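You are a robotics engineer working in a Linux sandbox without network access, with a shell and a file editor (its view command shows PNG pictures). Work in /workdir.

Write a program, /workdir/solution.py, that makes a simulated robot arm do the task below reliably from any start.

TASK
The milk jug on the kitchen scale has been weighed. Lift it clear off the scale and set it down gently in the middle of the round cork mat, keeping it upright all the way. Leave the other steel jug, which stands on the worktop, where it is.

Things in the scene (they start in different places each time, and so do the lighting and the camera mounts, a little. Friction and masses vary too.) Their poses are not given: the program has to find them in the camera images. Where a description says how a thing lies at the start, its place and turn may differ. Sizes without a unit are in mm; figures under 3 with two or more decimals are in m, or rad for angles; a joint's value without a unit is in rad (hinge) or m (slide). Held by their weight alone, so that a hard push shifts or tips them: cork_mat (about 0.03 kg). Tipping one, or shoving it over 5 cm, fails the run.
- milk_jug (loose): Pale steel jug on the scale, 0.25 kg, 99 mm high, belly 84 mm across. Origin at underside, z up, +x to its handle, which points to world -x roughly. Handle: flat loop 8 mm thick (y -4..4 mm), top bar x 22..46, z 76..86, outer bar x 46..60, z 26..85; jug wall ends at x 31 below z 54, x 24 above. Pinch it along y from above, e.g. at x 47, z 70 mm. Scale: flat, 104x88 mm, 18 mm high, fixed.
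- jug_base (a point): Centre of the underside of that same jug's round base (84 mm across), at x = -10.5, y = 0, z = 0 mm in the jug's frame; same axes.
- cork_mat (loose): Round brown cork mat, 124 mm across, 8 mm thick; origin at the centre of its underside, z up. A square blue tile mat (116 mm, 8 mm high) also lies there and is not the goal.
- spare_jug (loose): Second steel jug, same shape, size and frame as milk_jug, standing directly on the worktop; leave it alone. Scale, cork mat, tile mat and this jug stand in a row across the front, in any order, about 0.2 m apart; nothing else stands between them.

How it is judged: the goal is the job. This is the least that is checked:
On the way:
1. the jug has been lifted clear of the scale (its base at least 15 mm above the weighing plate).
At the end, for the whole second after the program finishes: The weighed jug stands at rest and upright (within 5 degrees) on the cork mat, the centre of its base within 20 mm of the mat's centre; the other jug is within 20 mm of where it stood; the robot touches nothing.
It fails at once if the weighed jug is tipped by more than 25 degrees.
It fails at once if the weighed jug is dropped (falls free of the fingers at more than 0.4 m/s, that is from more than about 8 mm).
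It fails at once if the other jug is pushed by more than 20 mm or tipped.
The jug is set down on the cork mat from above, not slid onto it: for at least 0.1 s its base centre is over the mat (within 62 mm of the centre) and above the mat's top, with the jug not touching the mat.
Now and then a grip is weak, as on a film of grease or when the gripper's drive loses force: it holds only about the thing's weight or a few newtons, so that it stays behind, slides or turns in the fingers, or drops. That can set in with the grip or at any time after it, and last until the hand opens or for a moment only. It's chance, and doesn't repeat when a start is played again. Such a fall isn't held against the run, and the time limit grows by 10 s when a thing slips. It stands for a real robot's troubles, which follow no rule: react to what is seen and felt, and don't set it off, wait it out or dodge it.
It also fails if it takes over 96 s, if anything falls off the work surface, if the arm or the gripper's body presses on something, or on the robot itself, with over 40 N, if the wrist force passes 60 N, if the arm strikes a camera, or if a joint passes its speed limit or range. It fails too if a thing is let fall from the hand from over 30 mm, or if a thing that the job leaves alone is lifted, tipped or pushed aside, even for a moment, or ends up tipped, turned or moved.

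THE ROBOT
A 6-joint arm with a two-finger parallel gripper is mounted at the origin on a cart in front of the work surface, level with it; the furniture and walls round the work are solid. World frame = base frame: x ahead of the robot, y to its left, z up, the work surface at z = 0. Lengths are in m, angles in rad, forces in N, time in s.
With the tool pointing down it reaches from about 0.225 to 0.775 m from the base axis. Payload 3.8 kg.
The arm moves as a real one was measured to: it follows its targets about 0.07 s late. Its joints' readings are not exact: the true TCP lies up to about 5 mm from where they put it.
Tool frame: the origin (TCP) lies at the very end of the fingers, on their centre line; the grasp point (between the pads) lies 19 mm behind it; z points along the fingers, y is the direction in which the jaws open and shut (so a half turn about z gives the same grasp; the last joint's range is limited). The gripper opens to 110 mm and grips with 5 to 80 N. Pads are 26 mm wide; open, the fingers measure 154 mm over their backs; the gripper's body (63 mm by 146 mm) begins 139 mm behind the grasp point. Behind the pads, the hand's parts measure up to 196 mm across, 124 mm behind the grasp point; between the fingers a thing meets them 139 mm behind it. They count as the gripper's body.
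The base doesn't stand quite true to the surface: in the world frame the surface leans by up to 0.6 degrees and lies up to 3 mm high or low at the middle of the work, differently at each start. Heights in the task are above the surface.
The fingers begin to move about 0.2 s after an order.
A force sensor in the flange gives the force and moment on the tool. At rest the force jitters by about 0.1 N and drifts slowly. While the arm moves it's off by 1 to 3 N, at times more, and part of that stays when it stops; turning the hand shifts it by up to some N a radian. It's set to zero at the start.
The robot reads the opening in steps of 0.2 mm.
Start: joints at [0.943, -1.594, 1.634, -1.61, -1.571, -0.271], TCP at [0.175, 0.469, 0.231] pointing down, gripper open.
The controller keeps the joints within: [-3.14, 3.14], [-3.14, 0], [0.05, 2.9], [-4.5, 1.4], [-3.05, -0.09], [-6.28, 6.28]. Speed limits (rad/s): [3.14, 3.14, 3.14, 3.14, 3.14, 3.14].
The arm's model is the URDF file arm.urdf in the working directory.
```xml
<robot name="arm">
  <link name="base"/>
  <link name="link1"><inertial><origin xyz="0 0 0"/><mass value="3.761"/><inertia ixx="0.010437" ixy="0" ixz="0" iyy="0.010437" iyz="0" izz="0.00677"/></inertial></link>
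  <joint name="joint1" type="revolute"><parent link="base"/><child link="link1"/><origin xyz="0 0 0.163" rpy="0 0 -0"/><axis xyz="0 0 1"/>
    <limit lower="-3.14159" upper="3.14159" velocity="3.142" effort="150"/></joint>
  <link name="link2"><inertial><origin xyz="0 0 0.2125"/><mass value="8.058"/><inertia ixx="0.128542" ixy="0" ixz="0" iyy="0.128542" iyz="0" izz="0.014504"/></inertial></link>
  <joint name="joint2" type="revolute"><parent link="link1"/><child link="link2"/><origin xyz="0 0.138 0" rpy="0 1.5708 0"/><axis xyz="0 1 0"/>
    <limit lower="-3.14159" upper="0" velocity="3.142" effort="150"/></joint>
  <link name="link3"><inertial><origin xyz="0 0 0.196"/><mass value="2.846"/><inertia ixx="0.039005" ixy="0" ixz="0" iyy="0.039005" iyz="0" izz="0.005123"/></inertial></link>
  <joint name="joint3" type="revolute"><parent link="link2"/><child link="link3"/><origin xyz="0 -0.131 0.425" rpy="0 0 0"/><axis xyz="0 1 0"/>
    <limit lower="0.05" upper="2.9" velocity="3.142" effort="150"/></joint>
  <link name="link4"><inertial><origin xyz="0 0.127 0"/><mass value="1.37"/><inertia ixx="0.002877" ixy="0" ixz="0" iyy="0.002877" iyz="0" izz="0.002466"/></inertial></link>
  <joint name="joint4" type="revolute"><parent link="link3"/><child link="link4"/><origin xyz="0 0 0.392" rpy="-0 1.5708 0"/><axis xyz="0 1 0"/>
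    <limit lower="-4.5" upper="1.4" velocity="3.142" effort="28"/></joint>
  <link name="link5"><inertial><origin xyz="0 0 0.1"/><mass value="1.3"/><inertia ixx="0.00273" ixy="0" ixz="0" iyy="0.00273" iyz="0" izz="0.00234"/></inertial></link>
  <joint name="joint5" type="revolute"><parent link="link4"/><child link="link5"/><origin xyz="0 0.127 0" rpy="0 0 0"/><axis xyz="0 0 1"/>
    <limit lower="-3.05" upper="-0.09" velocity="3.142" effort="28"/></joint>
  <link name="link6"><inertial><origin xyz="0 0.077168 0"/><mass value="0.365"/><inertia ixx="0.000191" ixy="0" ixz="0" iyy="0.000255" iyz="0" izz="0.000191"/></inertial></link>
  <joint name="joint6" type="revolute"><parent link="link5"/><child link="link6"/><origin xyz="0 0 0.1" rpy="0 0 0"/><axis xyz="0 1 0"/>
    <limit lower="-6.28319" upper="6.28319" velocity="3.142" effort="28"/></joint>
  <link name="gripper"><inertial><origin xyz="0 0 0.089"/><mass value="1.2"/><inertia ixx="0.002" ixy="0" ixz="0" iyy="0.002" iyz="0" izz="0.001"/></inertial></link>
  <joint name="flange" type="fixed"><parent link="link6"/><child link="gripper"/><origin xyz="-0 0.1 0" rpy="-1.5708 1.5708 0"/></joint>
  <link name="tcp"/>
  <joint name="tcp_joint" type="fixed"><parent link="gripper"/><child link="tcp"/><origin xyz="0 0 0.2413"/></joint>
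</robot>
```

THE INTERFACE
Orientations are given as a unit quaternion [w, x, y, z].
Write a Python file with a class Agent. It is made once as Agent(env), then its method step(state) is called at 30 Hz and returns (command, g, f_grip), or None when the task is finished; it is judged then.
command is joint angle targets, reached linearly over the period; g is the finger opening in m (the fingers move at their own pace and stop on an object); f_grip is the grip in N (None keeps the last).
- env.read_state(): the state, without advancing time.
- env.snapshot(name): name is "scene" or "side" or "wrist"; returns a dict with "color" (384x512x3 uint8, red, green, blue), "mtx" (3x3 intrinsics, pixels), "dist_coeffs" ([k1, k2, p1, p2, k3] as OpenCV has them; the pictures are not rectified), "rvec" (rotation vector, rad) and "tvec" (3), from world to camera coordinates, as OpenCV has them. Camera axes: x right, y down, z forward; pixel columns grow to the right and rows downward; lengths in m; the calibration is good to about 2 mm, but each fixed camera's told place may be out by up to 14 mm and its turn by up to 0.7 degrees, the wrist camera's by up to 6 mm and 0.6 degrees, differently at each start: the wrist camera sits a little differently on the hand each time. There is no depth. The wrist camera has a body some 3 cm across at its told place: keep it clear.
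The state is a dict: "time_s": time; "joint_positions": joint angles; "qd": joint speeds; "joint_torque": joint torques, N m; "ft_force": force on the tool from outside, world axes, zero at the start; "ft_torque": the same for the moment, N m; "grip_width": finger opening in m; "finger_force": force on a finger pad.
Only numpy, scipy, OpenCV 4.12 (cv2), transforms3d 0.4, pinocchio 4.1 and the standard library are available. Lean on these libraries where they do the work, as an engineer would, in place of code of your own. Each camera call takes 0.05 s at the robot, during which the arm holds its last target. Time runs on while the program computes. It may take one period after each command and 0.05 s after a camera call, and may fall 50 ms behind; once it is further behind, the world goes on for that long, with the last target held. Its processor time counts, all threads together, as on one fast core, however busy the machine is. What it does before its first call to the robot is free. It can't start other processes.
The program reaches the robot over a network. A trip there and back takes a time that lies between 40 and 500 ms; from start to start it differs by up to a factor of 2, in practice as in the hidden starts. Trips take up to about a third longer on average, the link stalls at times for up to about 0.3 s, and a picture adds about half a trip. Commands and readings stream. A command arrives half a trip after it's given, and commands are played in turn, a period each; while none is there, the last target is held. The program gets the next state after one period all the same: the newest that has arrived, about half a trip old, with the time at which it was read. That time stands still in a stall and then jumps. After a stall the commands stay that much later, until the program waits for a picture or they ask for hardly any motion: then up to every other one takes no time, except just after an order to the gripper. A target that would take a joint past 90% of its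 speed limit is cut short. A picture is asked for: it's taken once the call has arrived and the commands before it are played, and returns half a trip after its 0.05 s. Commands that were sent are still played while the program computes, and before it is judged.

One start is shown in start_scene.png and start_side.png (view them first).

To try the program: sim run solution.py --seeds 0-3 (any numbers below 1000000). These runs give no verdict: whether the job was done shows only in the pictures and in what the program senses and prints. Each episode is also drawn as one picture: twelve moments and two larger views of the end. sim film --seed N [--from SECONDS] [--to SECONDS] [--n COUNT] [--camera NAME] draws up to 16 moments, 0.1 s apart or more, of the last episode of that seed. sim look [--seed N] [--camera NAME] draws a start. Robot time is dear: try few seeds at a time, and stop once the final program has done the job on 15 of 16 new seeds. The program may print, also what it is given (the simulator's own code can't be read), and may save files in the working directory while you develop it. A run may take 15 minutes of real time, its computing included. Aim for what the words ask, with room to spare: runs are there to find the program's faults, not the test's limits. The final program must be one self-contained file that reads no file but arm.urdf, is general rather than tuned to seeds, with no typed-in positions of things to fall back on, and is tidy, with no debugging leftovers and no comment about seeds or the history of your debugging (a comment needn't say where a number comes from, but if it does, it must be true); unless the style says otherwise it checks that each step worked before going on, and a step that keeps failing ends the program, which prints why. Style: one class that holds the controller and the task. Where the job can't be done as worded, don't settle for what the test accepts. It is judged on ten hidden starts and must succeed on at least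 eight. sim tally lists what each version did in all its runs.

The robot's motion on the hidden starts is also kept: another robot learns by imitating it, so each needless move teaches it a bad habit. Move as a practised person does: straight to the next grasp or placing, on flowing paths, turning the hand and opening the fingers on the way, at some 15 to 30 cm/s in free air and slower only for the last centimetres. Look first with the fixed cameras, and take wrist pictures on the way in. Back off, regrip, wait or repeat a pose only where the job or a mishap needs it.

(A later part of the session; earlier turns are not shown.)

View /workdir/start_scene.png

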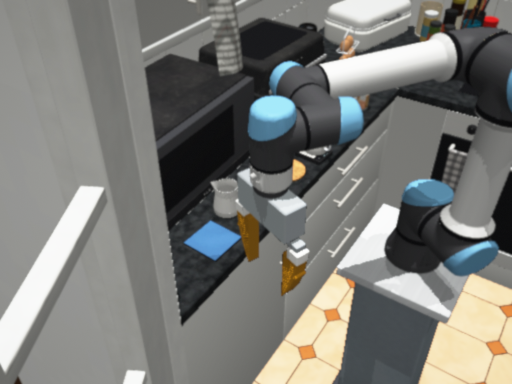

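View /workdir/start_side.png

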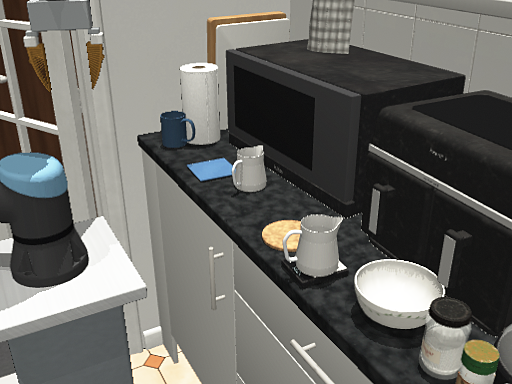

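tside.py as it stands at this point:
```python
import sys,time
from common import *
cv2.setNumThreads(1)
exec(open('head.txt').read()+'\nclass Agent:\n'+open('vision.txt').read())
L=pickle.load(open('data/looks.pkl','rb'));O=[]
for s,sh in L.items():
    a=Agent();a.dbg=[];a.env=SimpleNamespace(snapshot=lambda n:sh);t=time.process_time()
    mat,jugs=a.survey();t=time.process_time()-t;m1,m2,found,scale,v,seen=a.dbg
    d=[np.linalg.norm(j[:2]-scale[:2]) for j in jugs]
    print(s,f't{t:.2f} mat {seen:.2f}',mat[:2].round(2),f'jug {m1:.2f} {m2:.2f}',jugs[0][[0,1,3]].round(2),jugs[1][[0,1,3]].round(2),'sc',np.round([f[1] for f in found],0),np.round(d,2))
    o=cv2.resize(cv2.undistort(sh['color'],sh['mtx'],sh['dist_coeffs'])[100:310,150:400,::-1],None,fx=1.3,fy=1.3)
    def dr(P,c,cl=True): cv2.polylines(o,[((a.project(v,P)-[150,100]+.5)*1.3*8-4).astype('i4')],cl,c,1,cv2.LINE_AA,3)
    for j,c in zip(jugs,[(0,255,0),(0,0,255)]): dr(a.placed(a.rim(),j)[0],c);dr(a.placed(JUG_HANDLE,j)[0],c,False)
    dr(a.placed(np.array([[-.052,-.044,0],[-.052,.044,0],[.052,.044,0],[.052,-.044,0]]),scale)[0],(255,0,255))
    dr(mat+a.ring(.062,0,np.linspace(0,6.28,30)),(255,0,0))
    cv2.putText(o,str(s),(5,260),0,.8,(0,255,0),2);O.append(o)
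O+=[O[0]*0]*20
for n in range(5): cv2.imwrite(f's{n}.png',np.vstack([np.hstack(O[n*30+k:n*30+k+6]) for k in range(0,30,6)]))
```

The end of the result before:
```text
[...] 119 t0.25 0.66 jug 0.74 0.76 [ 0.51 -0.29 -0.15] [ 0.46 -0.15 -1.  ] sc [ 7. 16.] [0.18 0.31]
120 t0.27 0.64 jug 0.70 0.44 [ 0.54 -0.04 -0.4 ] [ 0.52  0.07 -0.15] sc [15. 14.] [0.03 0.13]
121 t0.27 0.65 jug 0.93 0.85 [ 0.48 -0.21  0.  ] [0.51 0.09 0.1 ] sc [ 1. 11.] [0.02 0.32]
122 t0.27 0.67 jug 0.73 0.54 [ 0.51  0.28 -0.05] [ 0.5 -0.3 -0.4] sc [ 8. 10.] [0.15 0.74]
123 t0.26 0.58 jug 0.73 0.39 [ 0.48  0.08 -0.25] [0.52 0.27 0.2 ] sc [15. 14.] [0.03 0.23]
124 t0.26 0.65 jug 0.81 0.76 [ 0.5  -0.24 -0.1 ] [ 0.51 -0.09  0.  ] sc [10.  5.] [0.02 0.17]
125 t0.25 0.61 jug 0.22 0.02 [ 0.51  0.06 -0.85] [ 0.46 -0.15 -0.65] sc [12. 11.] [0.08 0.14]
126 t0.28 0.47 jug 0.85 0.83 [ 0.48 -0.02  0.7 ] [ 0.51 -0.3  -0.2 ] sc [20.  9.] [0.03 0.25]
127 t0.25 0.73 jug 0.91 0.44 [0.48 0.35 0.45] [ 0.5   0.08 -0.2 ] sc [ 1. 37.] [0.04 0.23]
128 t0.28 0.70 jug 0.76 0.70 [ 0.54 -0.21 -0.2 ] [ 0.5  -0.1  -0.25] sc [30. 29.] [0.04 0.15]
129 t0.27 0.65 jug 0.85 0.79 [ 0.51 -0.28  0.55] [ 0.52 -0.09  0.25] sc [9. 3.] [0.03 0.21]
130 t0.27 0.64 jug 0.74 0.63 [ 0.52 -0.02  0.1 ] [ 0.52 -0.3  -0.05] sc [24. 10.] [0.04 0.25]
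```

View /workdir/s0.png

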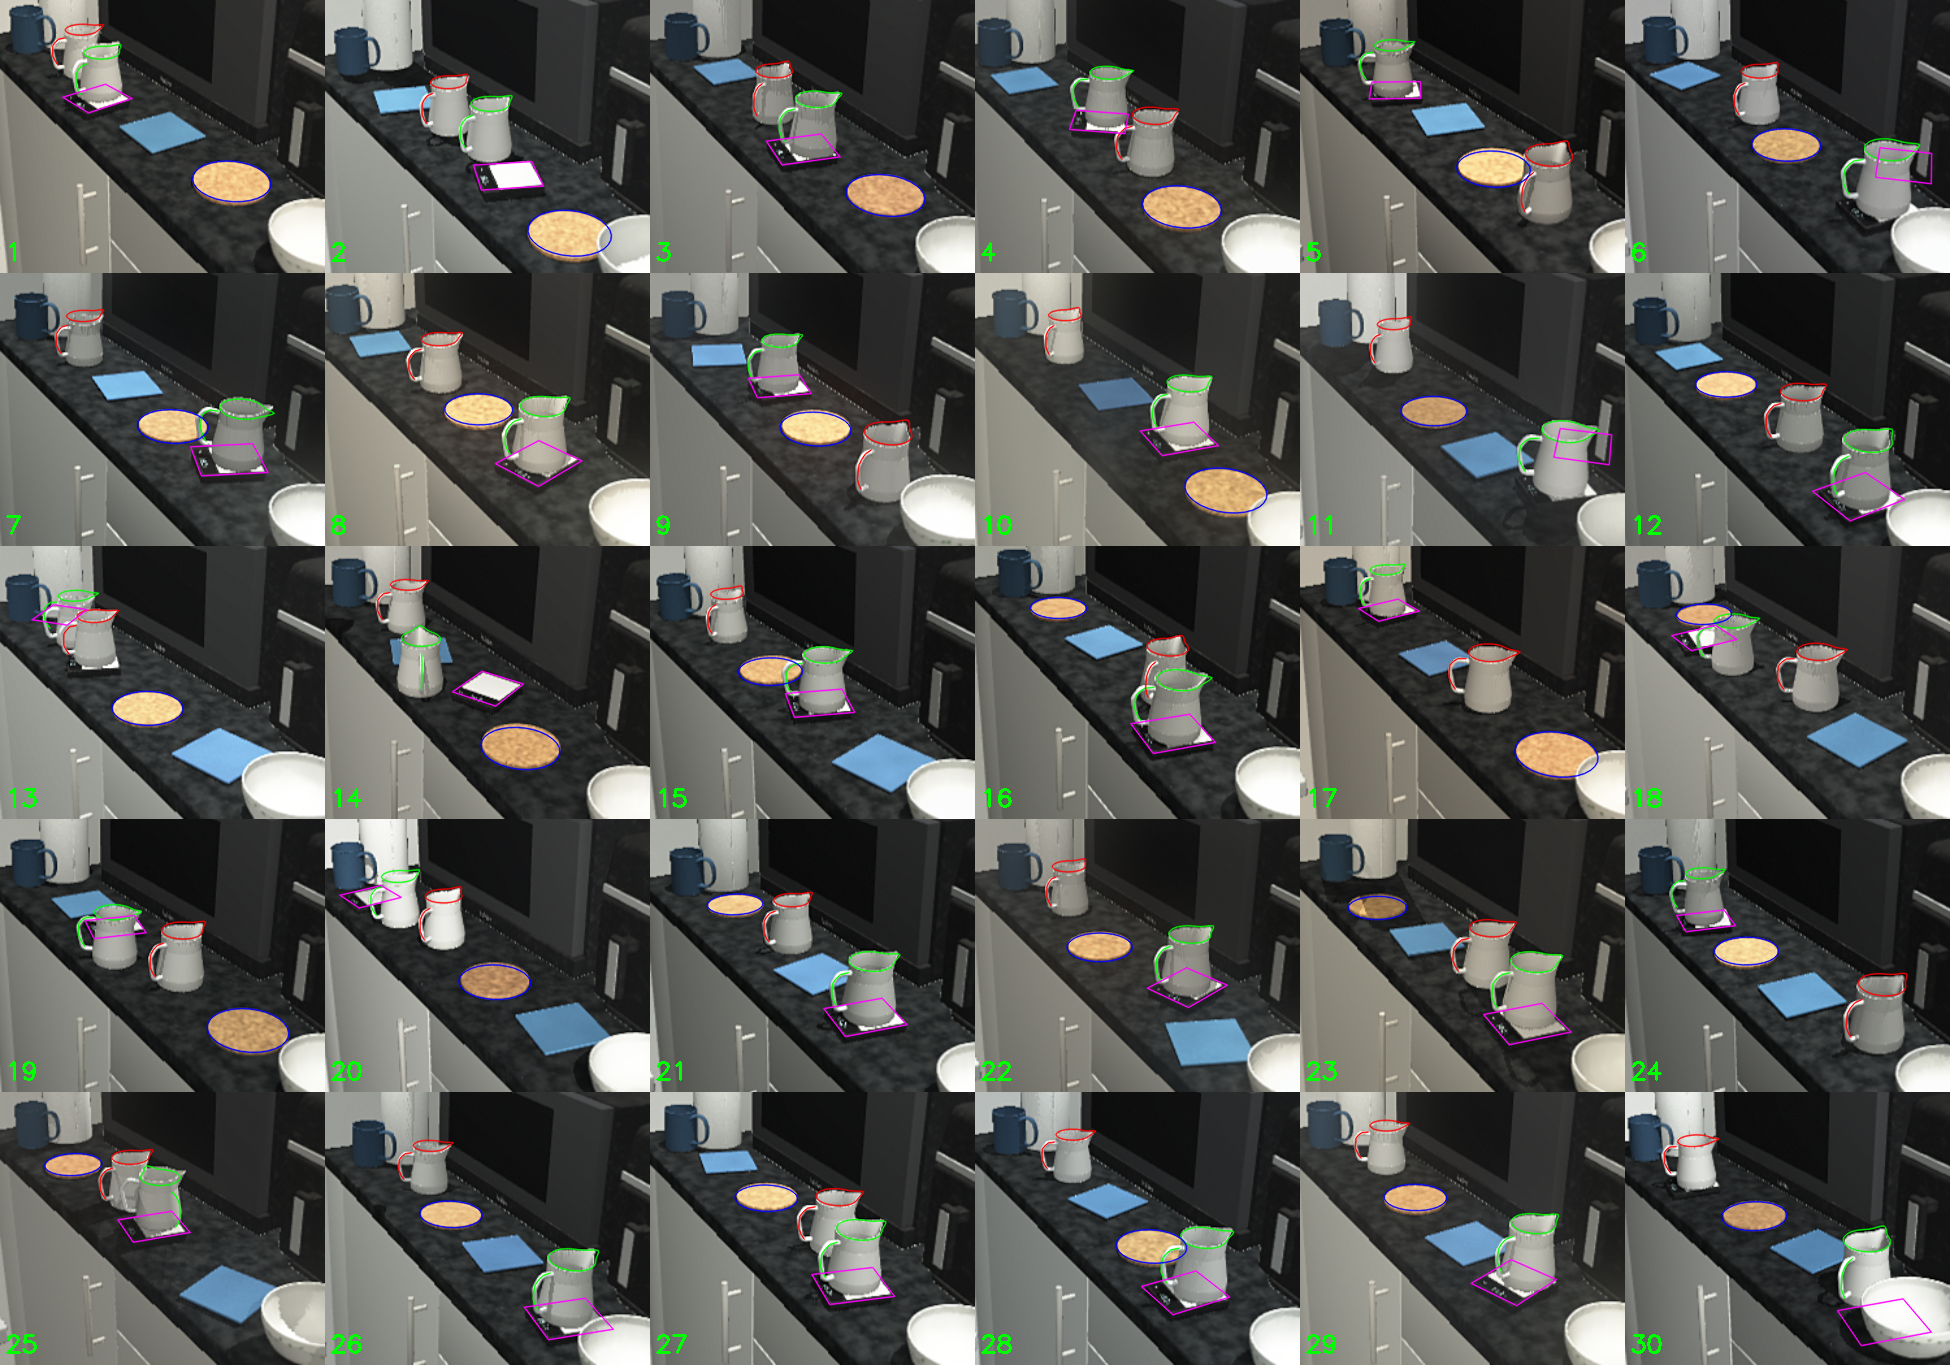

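```bash
cd /workdir; python - <<'E'
s=open('vision.txt').read()
s=s.replace('def find_scale(self, view, jug):','def find_scale(self, view, xs, ys):').replace('''poses = self.grid(self.span(jug[0], 0.10, 0.01), self.span(jug[1], 0.15, 0.01),
                          [SCALE_HEIGHT], self.span(0.0, 0.6, 0.3))''','''poses = self.grid(xs, ys, [SCALE_HEIGHT], self.span(0.0, 0.6, 0.3))''')
s=s.replace('''        found = [self.find_scale(view, jug) for jug in jugs]
''','''        row = self.span(mat[0], 0.04, 0.01)
        ys = np.arange(SEARCH_Y[0] + MAT_RADIUS, SEARCH_Y[1] - MAT_RADIUS, 0.01)
        ys = ys[np.abs(ys - mat[1]) > 2 * MAT_RADIUS]
        found = [self.find_scale(view, row, ys[np.abs(ys - jug[1]) < 0.14]) for jug in jugs]
''')
open('vision.txt','w').write(s)
E
OMP_NUM_THREADS=1 python tside.py > side.log;  sed -E 's/t0.*sc//' side.log | paste - - - -
```

View /workdir/s1.png

View /workdir/s2.png

View /workdir/s3.png

```text
1  [4. 4.] [0.01 0.13]	2  [ 4. 63.] [0.11 0.24]	3  [8. 6.] [0.02 0.15]	4  [12. 16.] [0.04 0.18]
5  [-1. 19.] [0.04 0.51]	6  [8. 0.] [0.03 0.38]	7  [8. 1.] [0.02 0.49]	8  [14.  1.] [0.02 0.34]
9  [ 2. 13.] [0.03 0.37]	10  [17. -2.] [0.04 0.43]	11  [ 3. -1.] [0.03 0.57]	12  [1. 8.] [0.02 0.2 ]
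13  [8. 8.] [0.02 0.14]	14  [66.  0.] [0.12 0.34]	15  [11. -1.] [0.01 0.37]	16  [3. 3.] [0.03 0.1 ]
17  [ 3. 13.] [0.02 0.45]	18  [ 2. 14.] [0.1  0.29]	19  [1. 2.] [0.15 0.26]	20  [ 2. 18.] [0.13 0.26]
21  [ 1. 17.] [0.02 0.31]	22  [14.  0.] [0.02 0.42]	23  [ 1. 24.] [0.04 0.17]	24  [ 2. 23.] [0.05 0.53]
25  [11. 11.] [0.02 0.12]	26  [9. 1.] [0.02 0.55]	27  [17. 17.] [0.02 0.14]	28  [13.  3.] [0.03 0.51]
29  [17. -0.] [0.04 0.53]	30  [13.  8.] [0.08 0.61]	31  [18.  2.] [0.02 0.53]	32  [20.  0.] [0.03 0.36]
33  [1. 0.] [0.07 0.46]	34  [ 0. 11.] [0.03 0.19]	35  [14.  1.] [0.03 0.48]	36  [ 2. 15.] [0.03 0.19]
37  [13. 13.] [0.04 0.12]	38  [12.  6.] [0.02 0.16]	39  [9. 1.] [0.02 0.21]	40  [ 0. 11.] [0.02 0.5 ]
41  [ 0. -0.] [0.05 0.47]	42  [ 4. 24.] [0.03 0.19]	43  [15.  2.] [0.04 0.22]	44  [9. 3.] [0.02 0.28]
45  [ 7. 16.] [0.03 0.23]	46  [0. 3.] [0.04 0.53]	47  [13. 13.] [0.02 0.14]	48  [ 5. 14.] [0.03 0.49]
49  [15. -0.] [0.02 0.28]	50  [16.  2.] [0.03 0.51]	51  [10.  1.] [0.06 0.56]	52  [ 3. 35.] [0.05 0.2 ]
53  [ 1. 15.] [0.02 0.38]	54  [14.  1.] [0.02 0.17]	55  [19. 19.] [0.04 0.15]	56  [ 3. 25.] [0.03 0.21]
57  [19.  1.] [0.03 0.31]	58  [29. 29.] [0.12 0.12]	59  [12.  0.] [0.03 0.21]	60  [27.  5.] [0.03 0.51]
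61  [18. 18.] [0.03 0.14]	62  [14.  6.] [0.01 0.16]	63  [ 2. 24.] [0.05 0.22]	64  [24.  1.] [0.04 0.49]
65  [7. 2.] [0.01 0.28]	66  [27.  0.] [0.05 0.41]	67  [ 5. 17.] [0.03 0.26]	68  [ 5. 27.] [0.14 0.45]
69  [9. 0.] [0.14 0.52]	70  [0. 4.] [0.05 0.18]	71  [8. 4.] [0.02 0.16]	72  [15. 15.] [0.02 0.14]
73  [ 1. 14.] [0.03 0.25]	74  [24.  1.] [0.05 0.23]	75  [ 0. 20.] [0.03 0.21]	76  [6. 4.] [0.02 0.22]
77  [14.  1.] [0.02 0.52]	78  [ 0. 26.] [0.07 0.64]	79  [1. 1.] [0.06 0.58]	80  [ 4. 65.] [0.12 0.39]
81  [ 1. 10.] [0.02 0.4 ]	82  [6. 0.] [0.01 0.25]	83  [ 1. 13.] [0.03 0.2 ]	84  [52.  1.] [0.11 0.61]
85  [ 3. 65.] [0.12 0.4 ]	86  [6. 9.] [0.04 0.28]	87  [ 7. 21.] [0.05 0.24]	88  [ 9. -0.] [0.02 0.57]
89  [3. 1.] [0.03 0.62]	90  [ 6. 19.] [0.03 0.33]	91  [ 1. 31.] [0.06 0.48]	92  [7. 7.] [0.07 0.08]
93  [7. 0.] [0.02 0.4 ]	94  [12.  4.] [0.03 0.32]	95  [2. 7.] [0.04 0.16]	96  [14. 11.] [0.03 0.53]
97  [29.  5.] [0.04 0.32]	98  [0. 5.] [0.03 0.43]	99  [ 2. 16.] [0.03 0.17]	100  [ 4. 16.] [0.03 0.49]
101  [ 0. 11.] [0.03 0.24]	102  [15.  1.] [0.03 0.34]	103  [11. 11.] [0.03 0.1 ]	104  [66.  2.] [0.11 0.22]
105  [ 1. 14.] [0.02 0.3 ]	106  [34. 34.] [0.05 0.13]	107  [3. 0.] [0.01 0.54]	108  [13. 13.] [0.02 0.11]
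109  [-2. -2.] [0.01 0.16]	110  [ 8. 11.] [0.03 0.34]	111  [ 2. 17.] [0.13 0.29]	112  [9. 3.] [0.02 0.38]
113  [16.  6.] [0.04 0.17]	114  [29.  0.] [0.04 0.32]	115  [11.  7.] [0.02 0.16]	116  [51.  0.] [0.12 0.6 ]
117  [ 0. -1.] [0.1  0.68]	118  [ 2. 59.] [0.13 0.26]	119  [7. 1.] [0.15 0.28]	120  [12. 12.] [0.02 0.13]
121  [1. 8.] [0.02 0.32]	122  [ 8. -0.] [0.03 0.62]	123  [15.  7.] [0.03 0.23]	124  [11.  1.] [0.01 0.16]
125  [13. 12.] [0.09 0.13]	126  [20.  1.] [0.03 0.25]	127  [ 0. 37.] [0.04 0.23]	128  [30. 30.] [0.04 0.15]
129  [10.  4.] [0.02 0.2 ]	130  [23.  5.] [0.04 0.25]
```

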